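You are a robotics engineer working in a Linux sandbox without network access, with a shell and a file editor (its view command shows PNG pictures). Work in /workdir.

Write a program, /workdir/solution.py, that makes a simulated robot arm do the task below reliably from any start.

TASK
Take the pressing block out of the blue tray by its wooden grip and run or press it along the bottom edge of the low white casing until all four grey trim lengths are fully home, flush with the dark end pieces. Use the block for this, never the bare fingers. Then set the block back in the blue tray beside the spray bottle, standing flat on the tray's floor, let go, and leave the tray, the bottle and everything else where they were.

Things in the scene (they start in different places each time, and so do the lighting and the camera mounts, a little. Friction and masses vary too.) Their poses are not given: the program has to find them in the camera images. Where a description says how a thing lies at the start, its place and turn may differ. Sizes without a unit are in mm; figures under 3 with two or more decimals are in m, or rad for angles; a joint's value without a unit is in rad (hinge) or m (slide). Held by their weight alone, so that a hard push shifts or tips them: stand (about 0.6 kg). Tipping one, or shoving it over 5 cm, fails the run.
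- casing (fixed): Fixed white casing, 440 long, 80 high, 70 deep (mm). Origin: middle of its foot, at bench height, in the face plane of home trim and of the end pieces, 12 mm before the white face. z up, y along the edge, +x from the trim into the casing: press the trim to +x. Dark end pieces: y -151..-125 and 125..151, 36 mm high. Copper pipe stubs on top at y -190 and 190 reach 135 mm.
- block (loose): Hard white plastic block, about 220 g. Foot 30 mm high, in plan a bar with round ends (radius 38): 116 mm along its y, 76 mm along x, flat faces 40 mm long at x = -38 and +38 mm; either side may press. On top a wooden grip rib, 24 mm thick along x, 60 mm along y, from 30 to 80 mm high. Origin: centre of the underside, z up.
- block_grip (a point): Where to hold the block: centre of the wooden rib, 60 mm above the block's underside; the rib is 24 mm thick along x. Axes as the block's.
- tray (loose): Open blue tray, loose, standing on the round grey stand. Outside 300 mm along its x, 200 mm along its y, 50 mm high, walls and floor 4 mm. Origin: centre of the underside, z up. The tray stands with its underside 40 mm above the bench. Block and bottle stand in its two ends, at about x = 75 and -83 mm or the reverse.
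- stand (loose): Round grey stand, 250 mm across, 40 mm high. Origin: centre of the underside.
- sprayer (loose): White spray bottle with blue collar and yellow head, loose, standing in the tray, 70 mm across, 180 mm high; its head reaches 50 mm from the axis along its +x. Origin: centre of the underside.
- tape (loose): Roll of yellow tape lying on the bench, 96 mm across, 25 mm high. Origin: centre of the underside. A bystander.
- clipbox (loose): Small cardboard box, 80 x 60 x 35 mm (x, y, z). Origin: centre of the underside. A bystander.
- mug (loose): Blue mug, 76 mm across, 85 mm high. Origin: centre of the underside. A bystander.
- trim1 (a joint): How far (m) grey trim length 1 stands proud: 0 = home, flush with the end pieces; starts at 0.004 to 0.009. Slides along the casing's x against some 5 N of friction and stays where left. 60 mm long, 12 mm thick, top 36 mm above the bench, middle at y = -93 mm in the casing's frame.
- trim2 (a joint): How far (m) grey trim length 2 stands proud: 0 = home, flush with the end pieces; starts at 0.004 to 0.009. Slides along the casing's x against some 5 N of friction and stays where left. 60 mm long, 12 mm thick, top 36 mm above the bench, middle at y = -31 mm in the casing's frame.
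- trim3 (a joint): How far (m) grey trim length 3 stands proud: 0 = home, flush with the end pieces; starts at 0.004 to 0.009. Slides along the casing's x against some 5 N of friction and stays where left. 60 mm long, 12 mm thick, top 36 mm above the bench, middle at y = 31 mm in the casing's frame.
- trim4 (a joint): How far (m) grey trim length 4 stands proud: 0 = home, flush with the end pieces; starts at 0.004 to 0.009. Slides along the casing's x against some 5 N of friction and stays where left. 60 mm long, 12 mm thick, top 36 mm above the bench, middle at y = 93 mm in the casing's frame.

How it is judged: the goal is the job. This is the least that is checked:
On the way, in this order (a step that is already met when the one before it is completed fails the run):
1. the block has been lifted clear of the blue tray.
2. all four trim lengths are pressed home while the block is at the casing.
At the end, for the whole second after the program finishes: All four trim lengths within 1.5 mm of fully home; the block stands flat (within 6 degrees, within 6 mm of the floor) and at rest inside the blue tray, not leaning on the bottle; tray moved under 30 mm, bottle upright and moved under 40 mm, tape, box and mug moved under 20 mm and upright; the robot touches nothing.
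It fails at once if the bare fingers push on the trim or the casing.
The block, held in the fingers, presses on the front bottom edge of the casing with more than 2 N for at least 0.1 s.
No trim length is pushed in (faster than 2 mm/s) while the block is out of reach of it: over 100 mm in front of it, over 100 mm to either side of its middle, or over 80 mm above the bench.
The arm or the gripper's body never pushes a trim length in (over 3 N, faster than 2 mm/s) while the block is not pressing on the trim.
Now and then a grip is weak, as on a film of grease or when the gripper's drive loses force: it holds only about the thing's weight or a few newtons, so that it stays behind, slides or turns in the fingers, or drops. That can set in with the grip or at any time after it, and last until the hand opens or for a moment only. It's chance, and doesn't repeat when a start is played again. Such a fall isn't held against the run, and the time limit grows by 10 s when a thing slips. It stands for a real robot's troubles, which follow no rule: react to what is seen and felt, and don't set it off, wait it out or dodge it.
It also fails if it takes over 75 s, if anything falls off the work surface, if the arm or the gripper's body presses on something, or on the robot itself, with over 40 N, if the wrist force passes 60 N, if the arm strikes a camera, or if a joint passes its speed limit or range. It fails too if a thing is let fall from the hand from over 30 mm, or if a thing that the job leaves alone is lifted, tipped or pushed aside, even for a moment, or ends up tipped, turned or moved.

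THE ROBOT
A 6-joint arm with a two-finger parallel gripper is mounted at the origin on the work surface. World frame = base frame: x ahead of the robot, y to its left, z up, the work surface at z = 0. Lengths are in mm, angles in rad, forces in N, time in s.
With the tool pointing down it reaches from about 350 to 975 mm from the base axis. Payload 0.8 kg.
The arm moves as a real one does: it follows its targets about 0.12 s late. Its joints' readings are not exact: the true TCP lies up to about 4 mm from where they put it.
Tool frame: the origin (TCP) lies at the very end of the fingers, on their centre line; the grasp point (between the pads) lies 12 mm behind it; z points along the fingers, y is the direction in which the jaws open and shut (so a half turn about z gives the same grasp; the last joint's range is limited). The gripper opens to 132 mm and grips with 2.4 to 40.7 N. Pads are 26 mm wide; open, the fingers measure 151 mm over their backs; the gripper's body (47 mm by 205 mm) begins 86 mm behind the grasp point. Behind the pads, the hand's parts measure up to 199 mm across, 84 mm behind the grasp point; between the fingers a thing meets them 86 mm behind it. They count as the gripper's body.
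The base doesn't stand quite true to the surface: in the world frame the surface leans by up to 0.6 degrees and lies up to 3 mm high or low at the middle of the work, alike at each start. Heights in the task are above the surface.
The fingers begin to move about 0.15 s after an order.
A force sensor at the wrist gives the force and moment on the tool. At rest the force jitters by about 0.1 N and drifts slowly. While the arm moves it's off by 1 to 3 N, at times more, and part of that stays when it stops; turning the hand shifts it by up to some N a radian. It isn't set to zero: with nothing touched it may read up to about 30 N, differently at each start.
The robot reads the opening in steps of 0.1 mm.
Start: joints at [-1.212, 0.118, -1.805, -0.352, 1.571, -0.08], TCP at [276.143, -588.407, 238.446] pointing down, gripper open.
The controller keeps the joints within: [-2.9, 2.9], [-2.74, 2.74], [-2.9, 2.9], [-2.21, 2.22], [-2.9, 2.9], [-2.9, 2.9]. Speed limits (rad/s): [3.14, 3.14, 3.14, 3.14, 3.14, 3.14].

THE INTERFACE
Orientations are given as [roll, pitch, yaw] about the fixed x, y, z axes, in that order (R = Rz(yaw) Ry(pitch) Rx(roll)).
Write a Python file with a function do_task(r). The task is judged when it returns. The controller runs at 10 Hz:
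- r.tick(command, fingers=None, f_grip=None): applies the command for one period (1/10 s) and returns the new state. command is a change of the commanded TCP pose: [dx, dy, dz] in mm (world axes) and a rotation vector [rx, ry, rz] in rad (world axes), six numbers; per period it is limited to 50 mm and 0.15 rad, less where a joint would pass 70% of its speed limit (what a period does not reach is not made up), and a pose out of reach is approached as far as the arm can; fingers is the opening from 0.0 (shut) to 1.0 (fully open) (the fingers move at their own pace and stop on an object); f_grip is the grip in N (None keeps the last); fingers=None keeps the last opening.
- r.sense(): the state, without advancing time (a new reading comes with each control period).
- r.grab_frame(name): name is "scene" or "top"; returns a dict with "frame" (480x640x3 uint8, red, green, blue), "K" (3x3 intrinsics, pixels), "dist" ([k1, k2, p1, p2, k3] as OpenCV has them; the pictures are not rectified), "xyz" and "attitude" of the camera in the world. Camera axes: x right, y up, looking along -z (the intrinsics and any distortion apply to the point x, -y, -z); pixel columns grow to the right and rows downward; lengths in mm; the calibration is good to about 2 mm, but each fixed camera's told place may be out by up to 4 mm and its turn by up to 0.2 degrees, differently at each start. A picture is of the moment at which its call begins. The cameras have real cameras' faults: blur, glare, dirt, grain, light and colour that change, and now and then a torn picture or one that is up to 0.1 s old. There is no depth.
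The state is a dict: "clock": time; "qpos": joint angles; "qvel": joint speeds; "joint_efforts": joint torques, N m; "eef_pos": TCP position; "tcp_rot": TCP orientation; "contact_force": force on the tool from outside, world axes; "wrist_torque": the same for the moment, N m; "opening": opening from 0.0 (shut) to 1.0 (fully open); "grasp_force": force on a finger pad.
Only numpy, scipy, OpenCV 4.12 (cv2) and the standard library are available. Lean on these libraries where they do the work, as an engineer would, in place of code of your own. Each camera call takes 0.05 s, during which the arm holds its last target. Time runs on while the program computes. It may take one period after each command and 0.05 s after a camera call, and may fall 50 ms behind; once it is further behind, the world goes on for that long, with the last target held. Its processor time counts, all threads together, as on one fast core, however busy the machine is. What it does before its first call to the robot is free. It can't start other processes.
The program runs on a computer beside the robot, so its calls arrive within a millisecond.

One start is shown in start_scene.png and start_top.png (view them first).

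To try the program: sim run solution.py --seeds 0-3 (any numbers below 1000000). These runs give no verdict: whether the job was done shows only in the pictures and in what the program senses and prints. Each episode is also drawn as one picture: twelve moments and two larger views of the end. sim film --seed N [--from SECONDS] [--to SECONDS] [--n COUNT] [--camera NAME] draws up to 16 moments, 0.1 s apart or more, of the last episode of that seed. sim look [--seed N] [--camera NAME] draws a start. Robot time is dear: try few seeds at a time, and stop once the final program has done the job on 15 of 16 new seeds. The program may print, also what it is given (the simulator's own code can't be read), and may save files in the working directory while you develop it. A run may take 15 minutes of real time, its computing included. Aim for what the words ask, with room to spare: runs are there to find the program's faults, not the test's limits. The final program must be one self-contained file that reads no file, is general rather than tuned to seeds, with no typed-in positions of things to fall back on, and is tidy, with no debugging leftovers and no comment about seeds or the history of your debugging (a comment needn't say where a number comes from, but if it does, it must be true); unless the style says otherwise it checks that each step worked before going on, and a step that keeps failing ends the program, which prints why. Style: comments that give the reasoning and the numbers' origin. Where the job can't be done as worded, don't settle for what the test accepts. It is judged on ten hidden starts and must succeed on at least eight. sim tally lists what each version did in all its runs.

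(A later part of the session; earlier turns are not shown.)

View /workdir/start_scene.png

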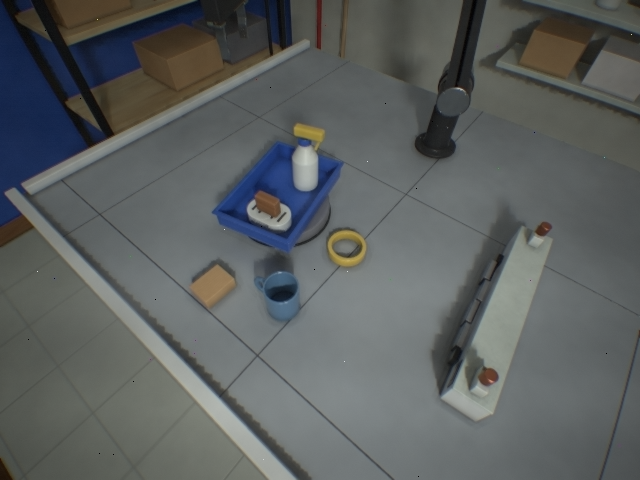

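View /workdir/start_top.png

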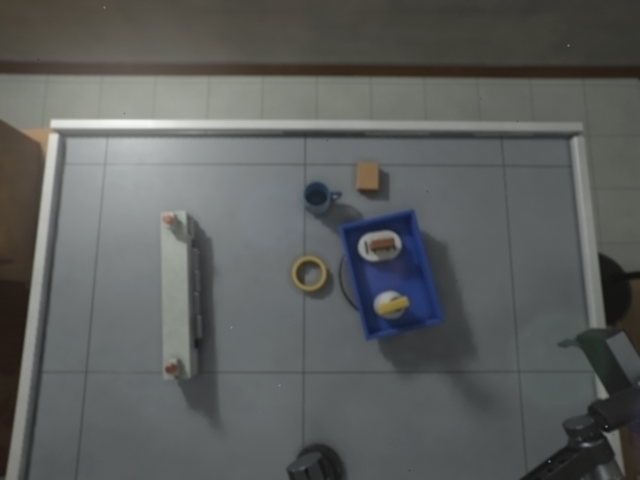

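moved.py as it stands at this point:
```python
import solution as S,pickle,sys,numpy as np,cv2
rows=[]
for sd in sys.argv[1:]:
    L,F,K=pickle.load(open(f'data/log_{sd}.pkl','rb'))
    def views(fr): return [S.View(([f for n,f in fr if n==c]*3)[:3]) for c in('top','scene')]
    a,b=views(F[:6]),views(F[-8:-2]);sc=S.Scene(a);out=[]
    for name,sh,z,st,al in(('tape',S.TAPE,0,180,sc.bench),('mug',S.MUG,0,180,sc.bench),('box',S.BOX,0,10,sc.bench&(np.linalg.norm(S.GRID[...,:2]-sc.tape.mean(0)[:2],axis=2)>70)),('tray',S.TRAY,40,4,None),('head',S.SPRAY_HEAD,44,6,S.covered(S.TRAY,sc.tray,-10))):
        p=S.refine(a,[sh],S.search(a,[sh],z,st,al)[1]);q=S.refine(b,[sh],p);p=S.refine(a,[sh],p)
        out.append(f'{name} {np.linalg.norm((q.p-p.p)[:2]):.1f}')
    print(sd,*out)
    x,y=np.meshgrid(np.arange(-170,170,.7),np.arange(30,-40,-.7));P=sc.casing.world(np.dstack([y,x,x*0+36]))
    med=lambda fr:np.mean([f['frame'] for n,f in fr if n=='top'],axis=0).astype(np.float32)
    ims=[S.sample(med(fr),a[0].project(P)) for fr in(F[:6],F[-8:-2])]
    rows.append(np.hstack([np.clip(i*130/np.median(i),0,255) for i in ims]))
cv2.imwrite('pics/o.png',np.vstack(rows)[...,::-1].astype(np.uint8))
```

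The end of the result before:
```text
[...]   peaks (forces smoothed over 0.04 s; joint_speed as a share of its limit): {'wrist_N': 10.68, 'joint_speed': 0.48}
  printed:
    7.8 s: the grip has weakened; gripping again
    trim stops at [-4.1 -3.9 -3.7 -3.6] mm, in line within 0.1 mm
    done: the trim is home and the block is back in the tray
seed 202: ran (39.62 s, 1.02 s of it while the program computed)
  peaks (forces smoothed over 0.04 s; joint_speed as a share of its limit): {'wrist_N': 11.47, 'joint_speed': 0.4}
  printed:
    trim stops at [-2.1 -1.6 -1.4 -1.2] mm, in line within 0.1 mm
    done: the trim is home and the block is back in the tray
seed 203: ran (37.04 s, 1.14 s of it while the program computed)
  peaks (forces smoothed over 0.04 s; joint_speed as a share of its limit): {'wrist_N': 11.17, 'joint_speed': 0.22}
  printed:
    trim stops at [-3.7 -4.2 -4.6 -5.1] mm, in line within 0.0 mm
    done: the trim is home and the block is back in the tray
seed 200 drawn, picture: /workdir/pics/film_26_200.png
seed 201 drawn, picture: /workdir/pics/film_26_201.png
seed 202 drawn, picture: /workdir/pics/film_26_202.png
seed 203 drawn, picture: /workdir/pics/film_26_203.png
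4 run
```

```bash
cd /workdir; cat > chk.py <<'E'
import cv2,glob,sys,numpy as np,os
rows=[]
for sd in sys.argv[1:]:
    f=max(glob.glob(f'pics/film_*_{sd}.png'),key=os.path.getmtime);im=cv2.imread(f)
    a,b=im[:225,:300],im[450:675,900:1200]
    d=np.clip(cv2.absdiff(a,b).astype(int)*4,0,255).astype(np.uint8)
    up=lambda x,k:cv2.resize(x,None,fx=k,fy=k,interpolation=cv2.INTER_CUBIC)
    t=up(im[675+110:675+360,120:500],2);cv2.putText(t,sd,(5,30),0,1,(0,255,255),2)
    rows.append(np.hstack([cv2.resize(d[30:205,50:270],(628,500)),t,cv2.resize(im[675+90:675+340,730:980],(500,500),interpolation=cv2.INTER_CUBIC)]))
cv2.imwrite('pics/o.png',np.vstack(rows))
E
python3 chk.py 200 201 202 203
```

View /workdir/pics/o.png

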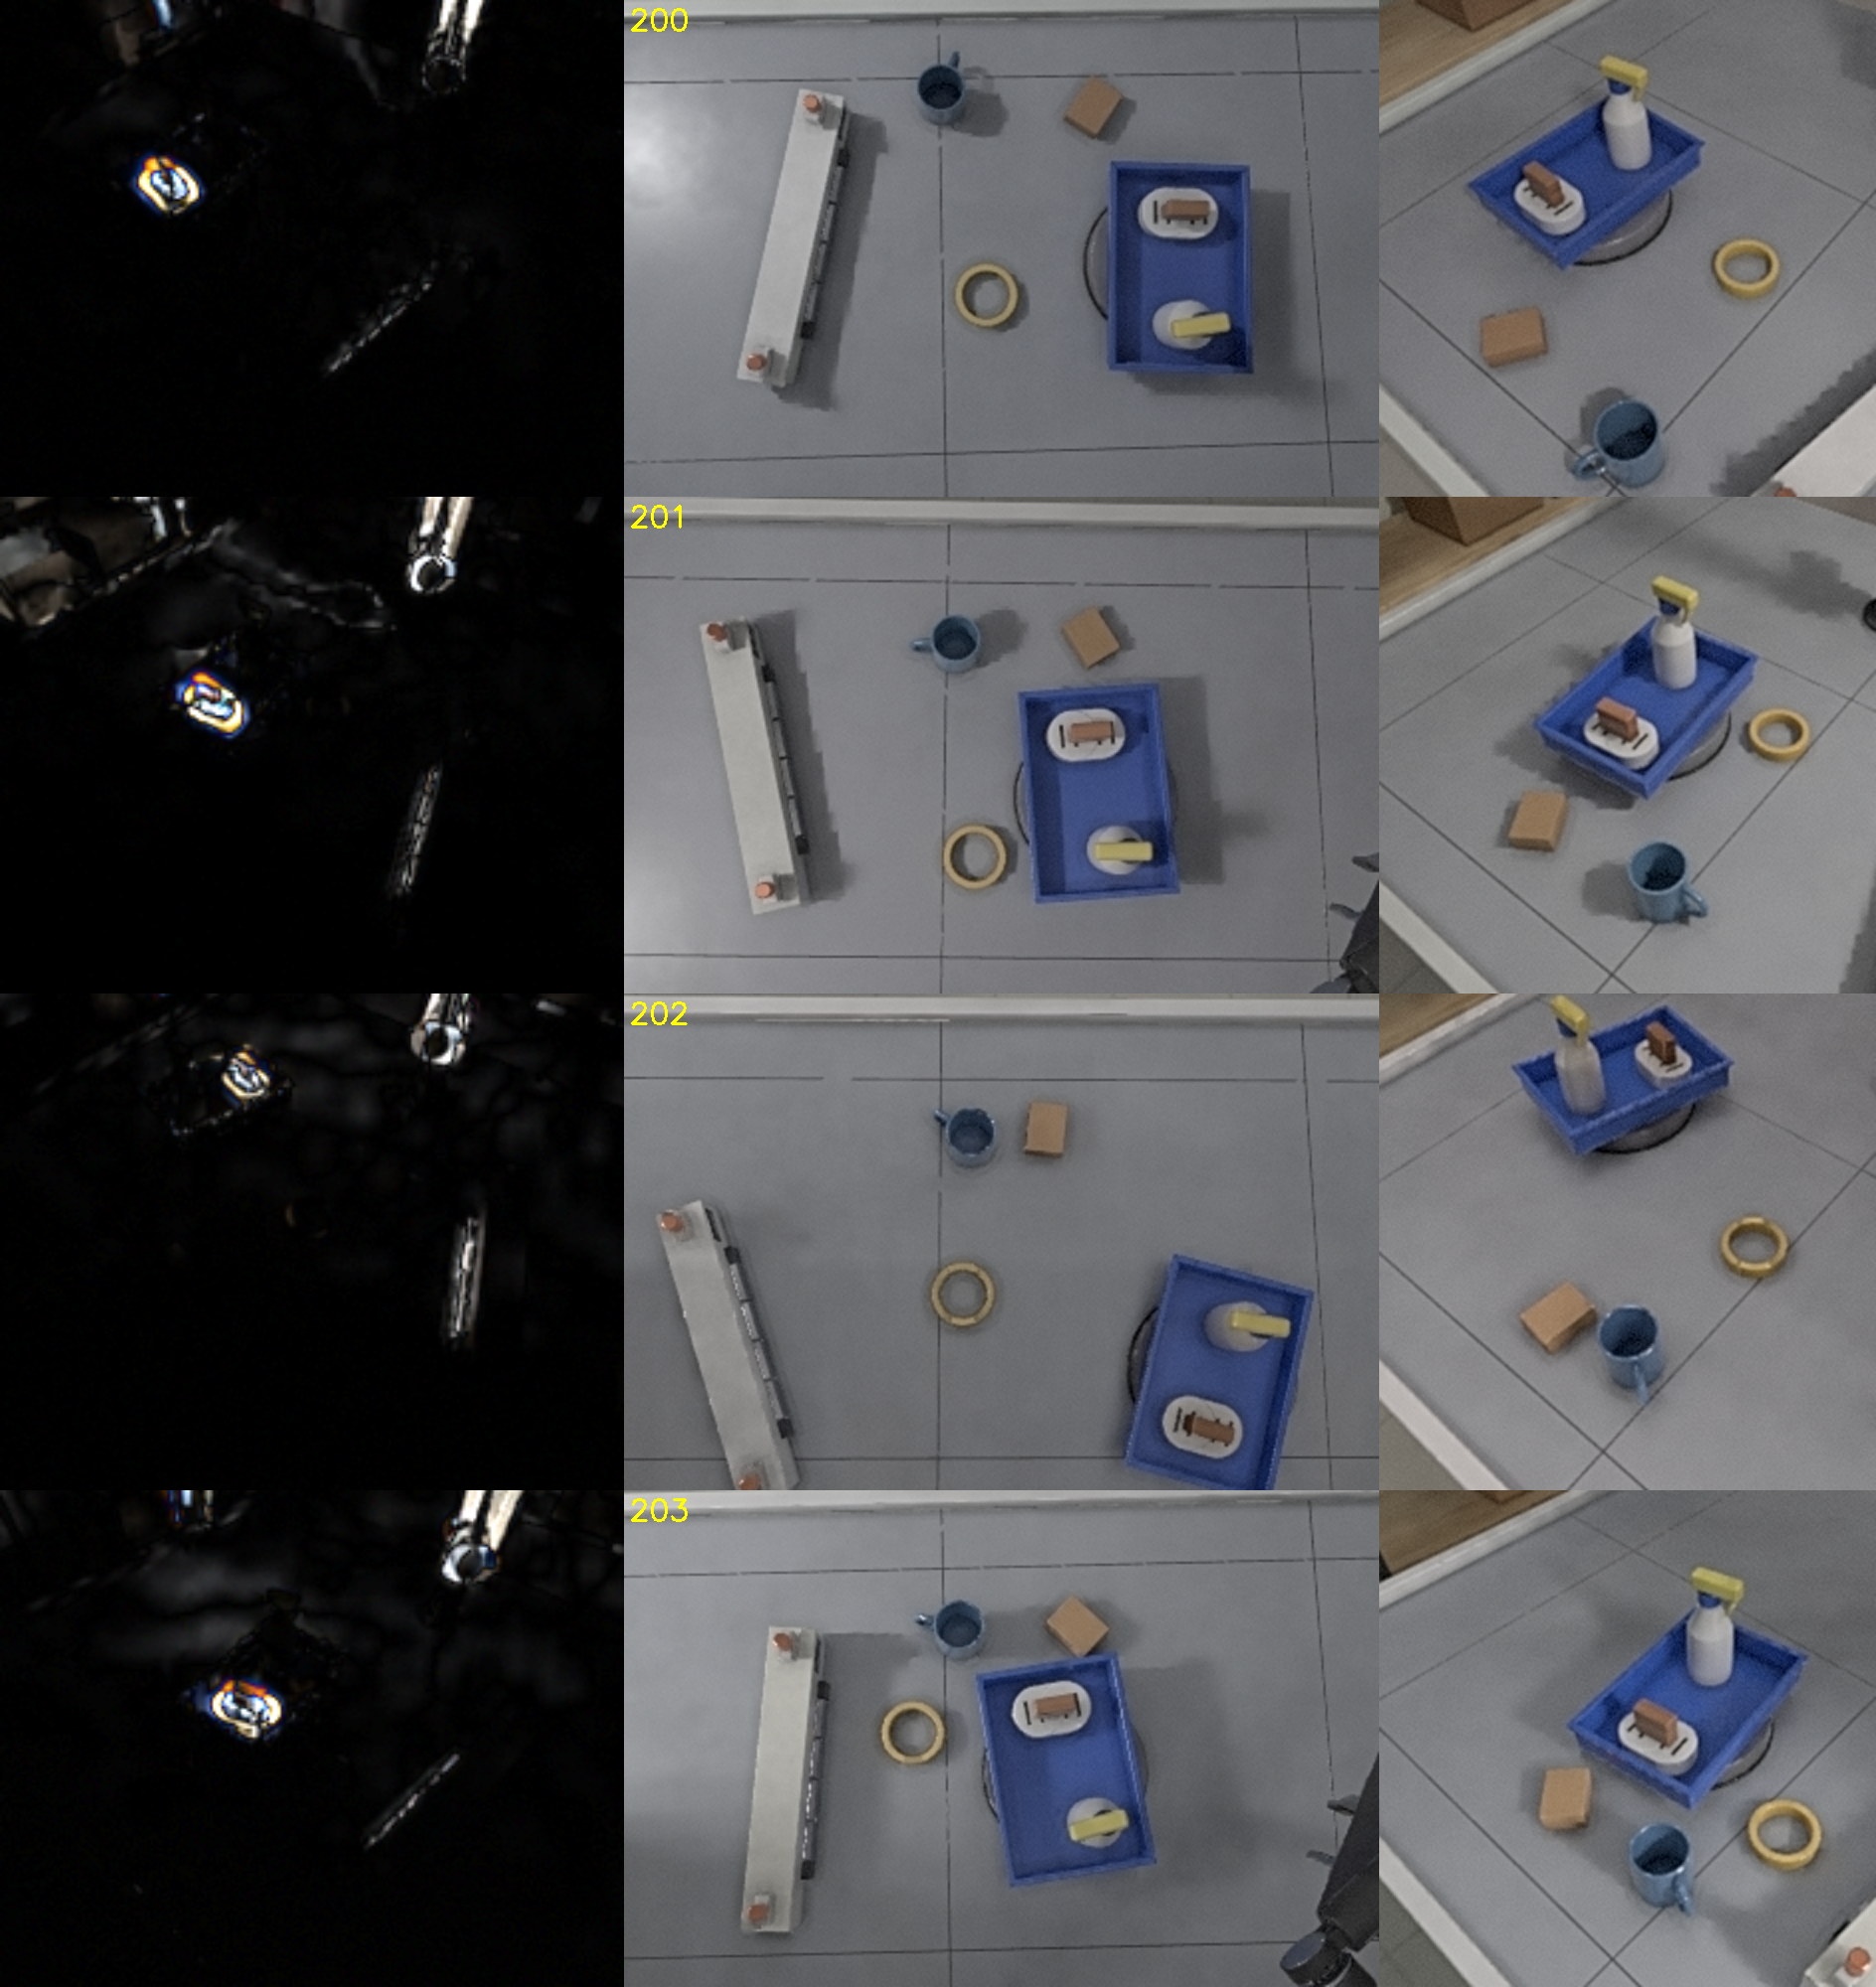

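```bash
cd /workdir; sim run solution.py --seeds 204-209 | grep -v drawn; python3 chk.py 204 205 206 207 208 209
```

View /workdir/pics/o.png

```text
seed 204: ran (39.93 s, 1.23 s of it while the program computed)
  peaks (forces smoothed over 0.04 s; joint_speed as a share of its limit): {'wrist_N': 11.45, 'joint_speed': 0.33}
  printed:
    trim stops at [0.4 0.6 0.8 0.9] mm, in line within 0.1 mm
    done: the trim is home and the block is back in the tray
seed 205: ran (38.7 s, 1.3 s of it while the program computed)
  peaks (forces smoothed over 0.04 s; joint_speed as a share of its limit): {'wrist_N': 11.2, 'joint_speed': 0.47}
  printed:
    trim stops at [-3.5 -3.3 -3.1 -2.9] mm, in line within 0.0 mm
    done: the trim is home and the block is back in the tray
seed 206: ran (38.41 s, 1.21 s of it while the program computed)
  peaks (forces smoothed over 0.04 s; joint_speed as a share of its limit): {'wrist_N': 10.63, 'joint_speed': 0.23}
  printed:
    trim stops at [-2.4 -2.1 -1.9 -1.6] mm, in line within 0.0 mm
    done: the trim is home and the block is back in the tray
seed 207: ran (39.18 s, 1.77 s of it while the program computed)
  peaks (forces smoothed over 0.04 s; joint_speed as a share of its limit): {'wrist_N': 11.56, 'joint_speed': 0.51}
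  printed:
    trim stops at [-2.9 -2.8 -2.8 -2.7] mm, in line within 0.0 mm
    done: the trim is home and the block is back in the tray
seed 208: ran (39.38 s, 0.88 s of it while the program computed)
  peaks (forces smoothed over 0.04 s; joint_speed as a share of its limit): {'wrist_N': 10.94, 'joint_speed': 0.22}
  printed:
    trim stops at [-2.5 -2.4 -2.3 -2.3] mm, in line within 0.1 mm
    done: the trim is home and the block is back in the tray
seed 209: ran (39.78 s, 1.88 s of it while the program computed)
  peaks (forces smoothed over 0.04 s; joint_speed as a share of its limit): {'wrist_N': 11.09, 'joint_speed': 0.22}
  printed:
    trim stops at [-2.7 -2.2 -2.  -1.6] mm, in line within 0.1 mm
    done: the trim is home and the block is back in the tray
6 run
```

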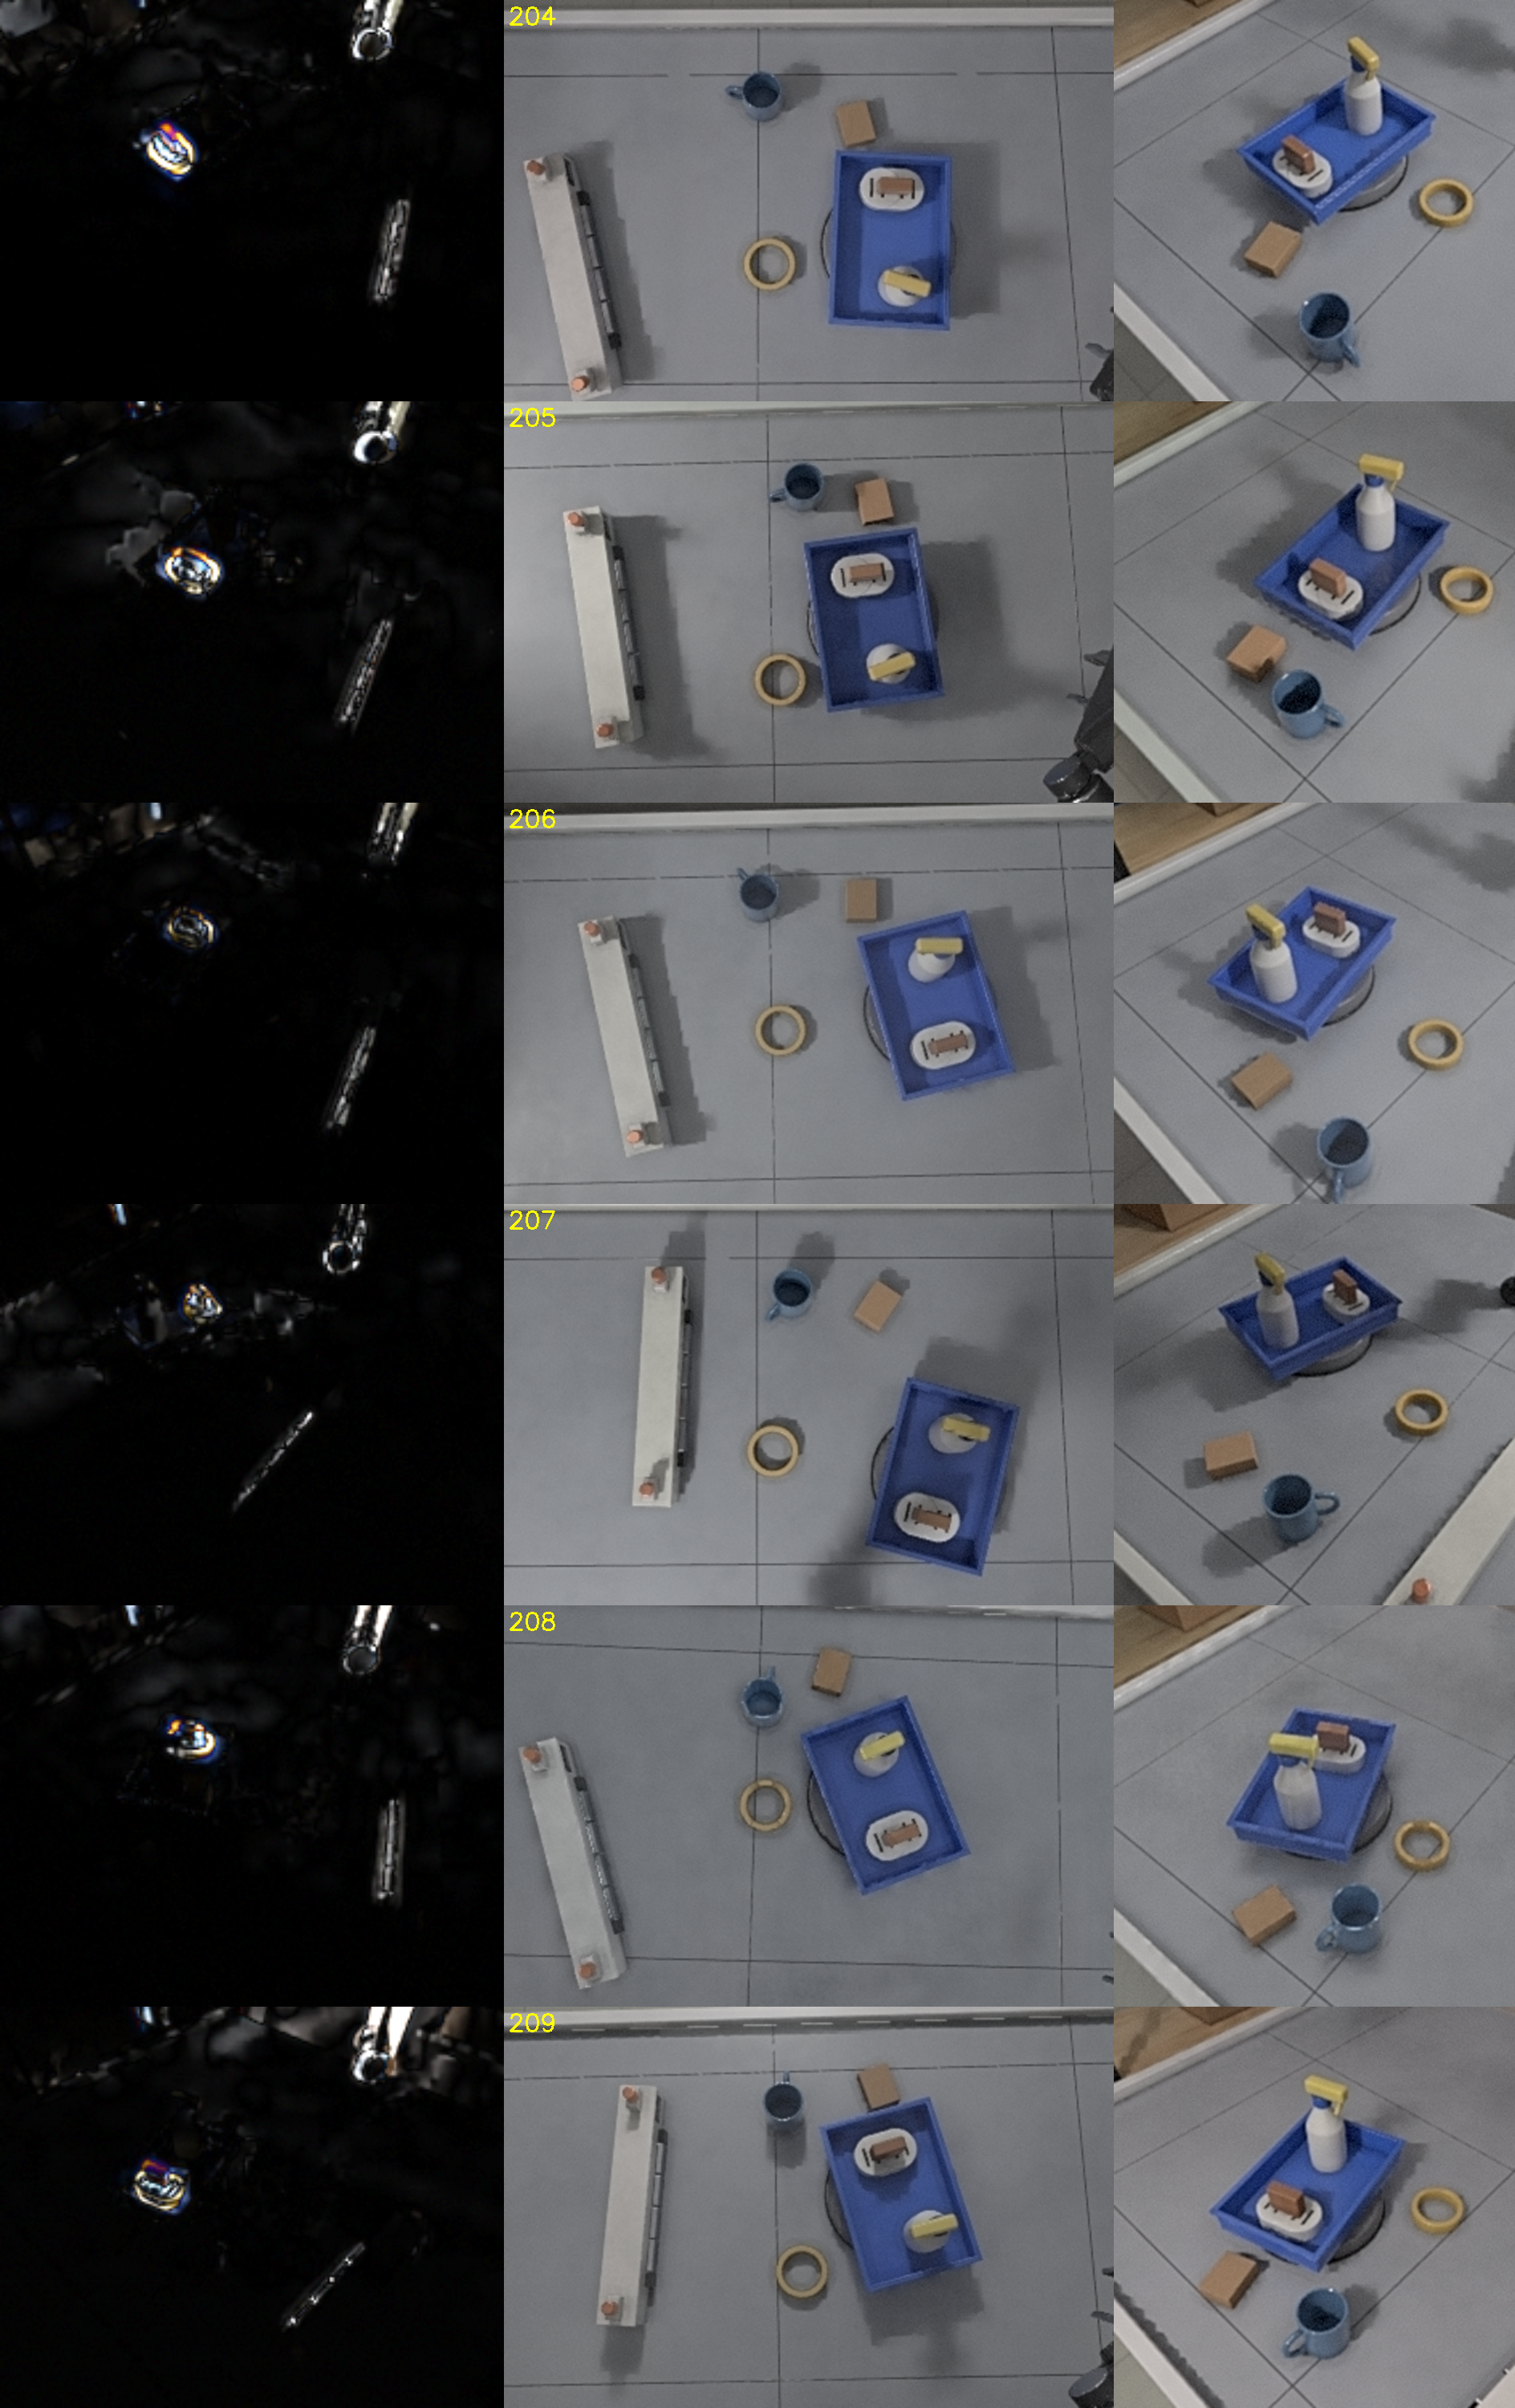

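```bash
cd /workdir; sim run solution.py --seeds 210-215 | grep -v drawn; python3 chk.py 210 211 212 213 214 215; sim tally
```

View /workdir/pics/o.png

```text
seed 210: ran (38.08 s, 0.88 s of it while the program computed)
  peaks (forces smoothed over 0.04 s; joint_speed as a share of its limit): {'wrist_N': 10.99, 'joint_speed': 0.43}
  printed:
    trim stops at [-1.3 -1.5 -1.7 -1.9] mm, in line within 0.0 mm
    done: the trim is home and the block is back in the tray
seed 211: ran (40.33 s, 1.23 s of it while the program computed)
  peaks (forces smoothed over 0.04 s; joint_speed as a share of its limit): {'wrist_N': 11.32, 'joint_speed': 0.34}
  printed:
    trim stops at [-2.8 -2.5 -2.3 -2. ] mm, in line within 0.0 mm
    done: the trim is home and the block is back in the tray
seed 212: ran (49.18 s, 1.48 s of it while the program computed)
  peaks (forces smoothed over 0.04 s; joint_speed as a share of its limit): {'wrist_N': 10.61, 'joint_speed': 0.21}
  printed:
    7.4 s: the grip has weakened; gripping again
    trim stops at [-2.6 -2.3 -2.1 -1.8] mm, in line within 0.0 mm
    done: the trim is home and the block is back in the tray
seed 213: ran (38.78 s, 1.38 s of it while the program computed)
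  peaks (forces smoothed over 0.04 s; joint_speed as a share of its limit): {'wrist_N': 11.17, 'joint_speed': 0.21}
  printed:
    trim stops at [-3.8 -3.6 -3.4 -3.2] mm, in line within 0.1 mm
    done: the trim is home and the block is back in the tray
seed 214: ran (39.61 s, 1.41 s of it while the program computed)
  peaks (forces smoothed over 0.04 s; joint_speed as a share of its limit): {'wrist_N': 10.89, 'joint_speed': 0.4}
  printed:
    trim stops at [-2.8 -2.6 -2.4 -2.2] mm, in line within 0.0 mm
    done: the trim is home and the block is back in the tray
seed 215: ran (38.99 s, 1.59 s of it while the program computed)
  peaks (forces smoothed over 0.04 s; joint_speed as a share of its limit): {'wrist_N': 11.52, 'joint_speed': 0.46}
  printed:
    trim stops at [-6.2 -6.4 -6.5 -6.7] mm, in line within 0.0 mm
    done: the trim is home and the block is back in the tray
6 run
version 1, grab.py: 2 runs, on seeds 0-1; peak wrist force 0 N, highest fall 0 mm, largest shift of a thing to be left alone 0 mm
version 2, grab.py: 10 runs, on seeds 2-11; peak wrist force 0 N, highest fall 0 mm, largest shift of a thing to be left alone 0 mm
version 3, exp.py: 1 runs, on seeds 2; peak wrist force 31 N, highest fall 0 mm, largest shift of a thing to be left alone 1 mm
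version 4, dev.py: 1 runs, on seeds 2; peak wrist force 12 N, highest fall 0 mm, largest shift of a thing to be left alone 0 mm
version 5, dev.py: 1 runs, on seeds 2; peak wrist force 12 N, highest fall 0 mm, largest shift of a thing to be left alone 0 mm
version 6, dev.py: 2 runs, on seeds 122,135; peak wrist force 13 N, highest fall 0 mm, largest shift of a thing to be left alone 0 mm
version 7, dev.py: 1 runs, on seeds 0; peak wrist force 11 N, highest fall 93 mm, largest shift of a thing to be left alone 0 mm
version 8, dev.py: 1 runs, on seeds 3; peak wrist force 4 N, highest fall 19 mm, largest shift of a thing to be left alone 10 mm
version 9, dev.py: 1 runs, on seeds 7; peak wrist force 11 N, highest fall 0 mm, largest shift of a thing to be left alone 0 mm
version 10, dev.py: 1 runs, on seeds 9; peak wrist force 12 N, highest fall 4 mm, largest shift of a thing to be left alone 0 mm
version 11, dev.py: 1 runs, on seeds 11; peak wrist force 13 N, highest fall 13 mm, largest shift of a thing to be left alone 0 mm
version 12, solution.py as it stands: 16 runs, on seeds 200-215; peak wrist force 12 N, highest fall 0 mm, largest shift of a thing to be left alone 0 mm
```

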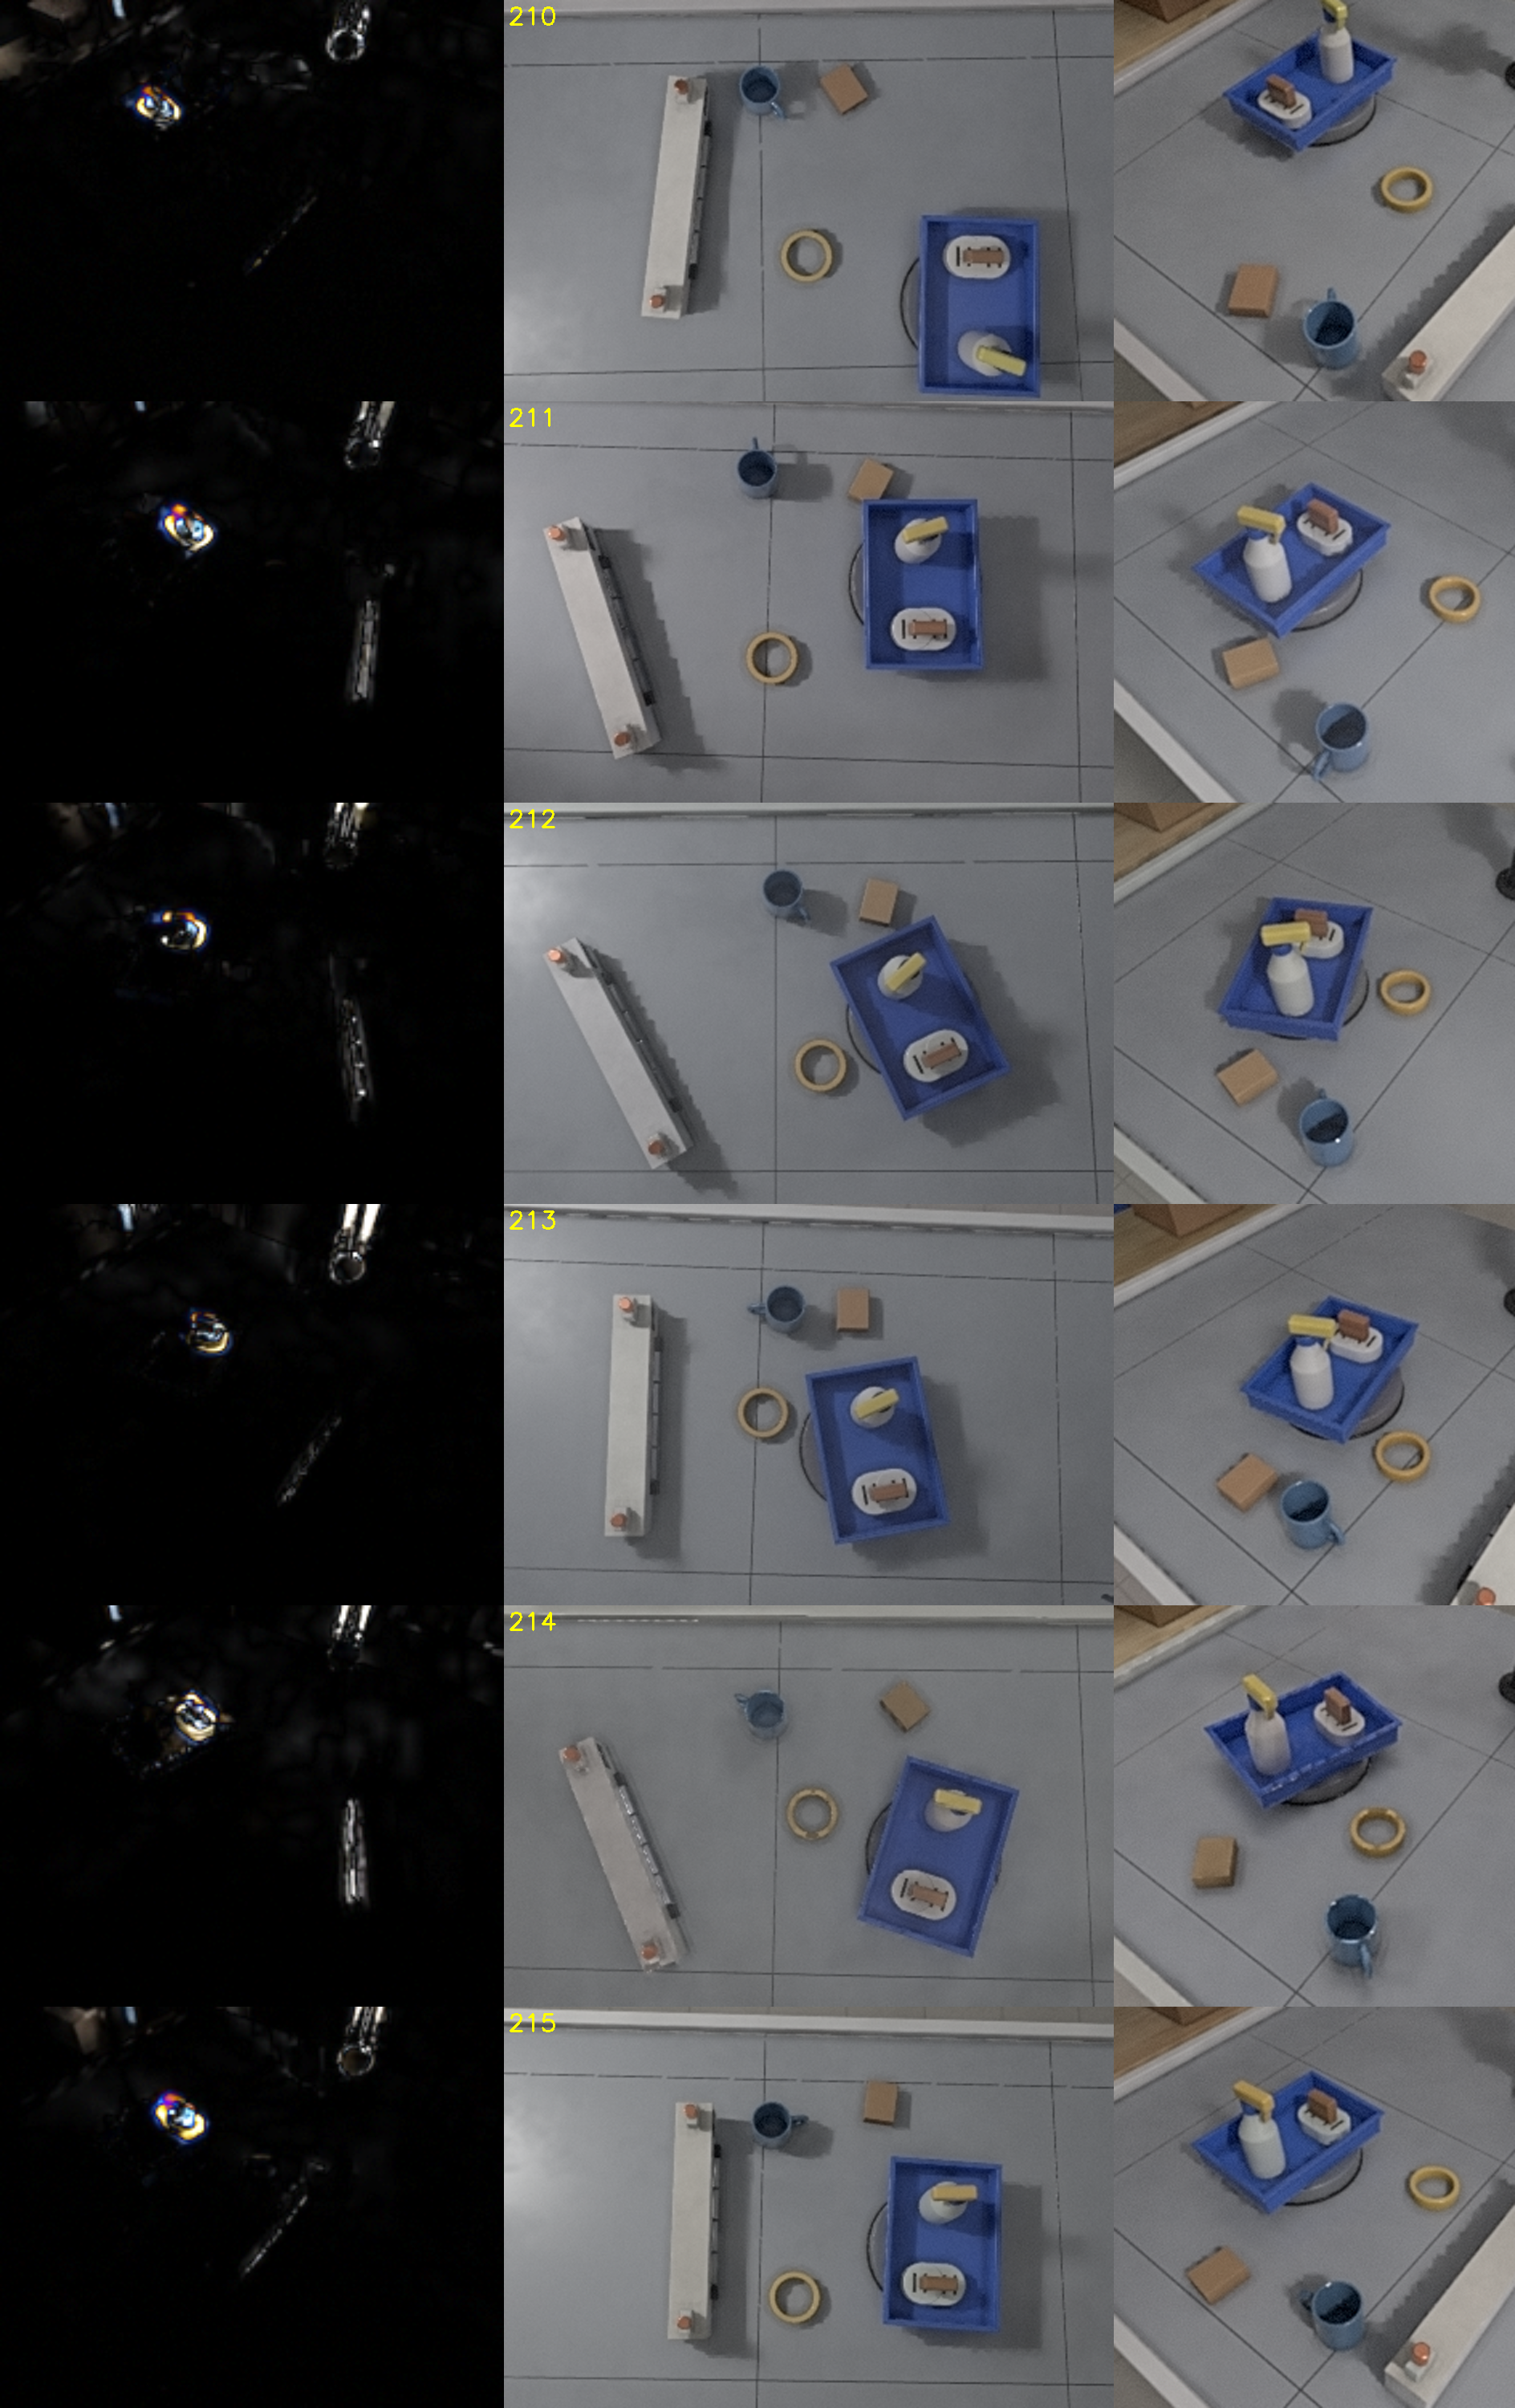

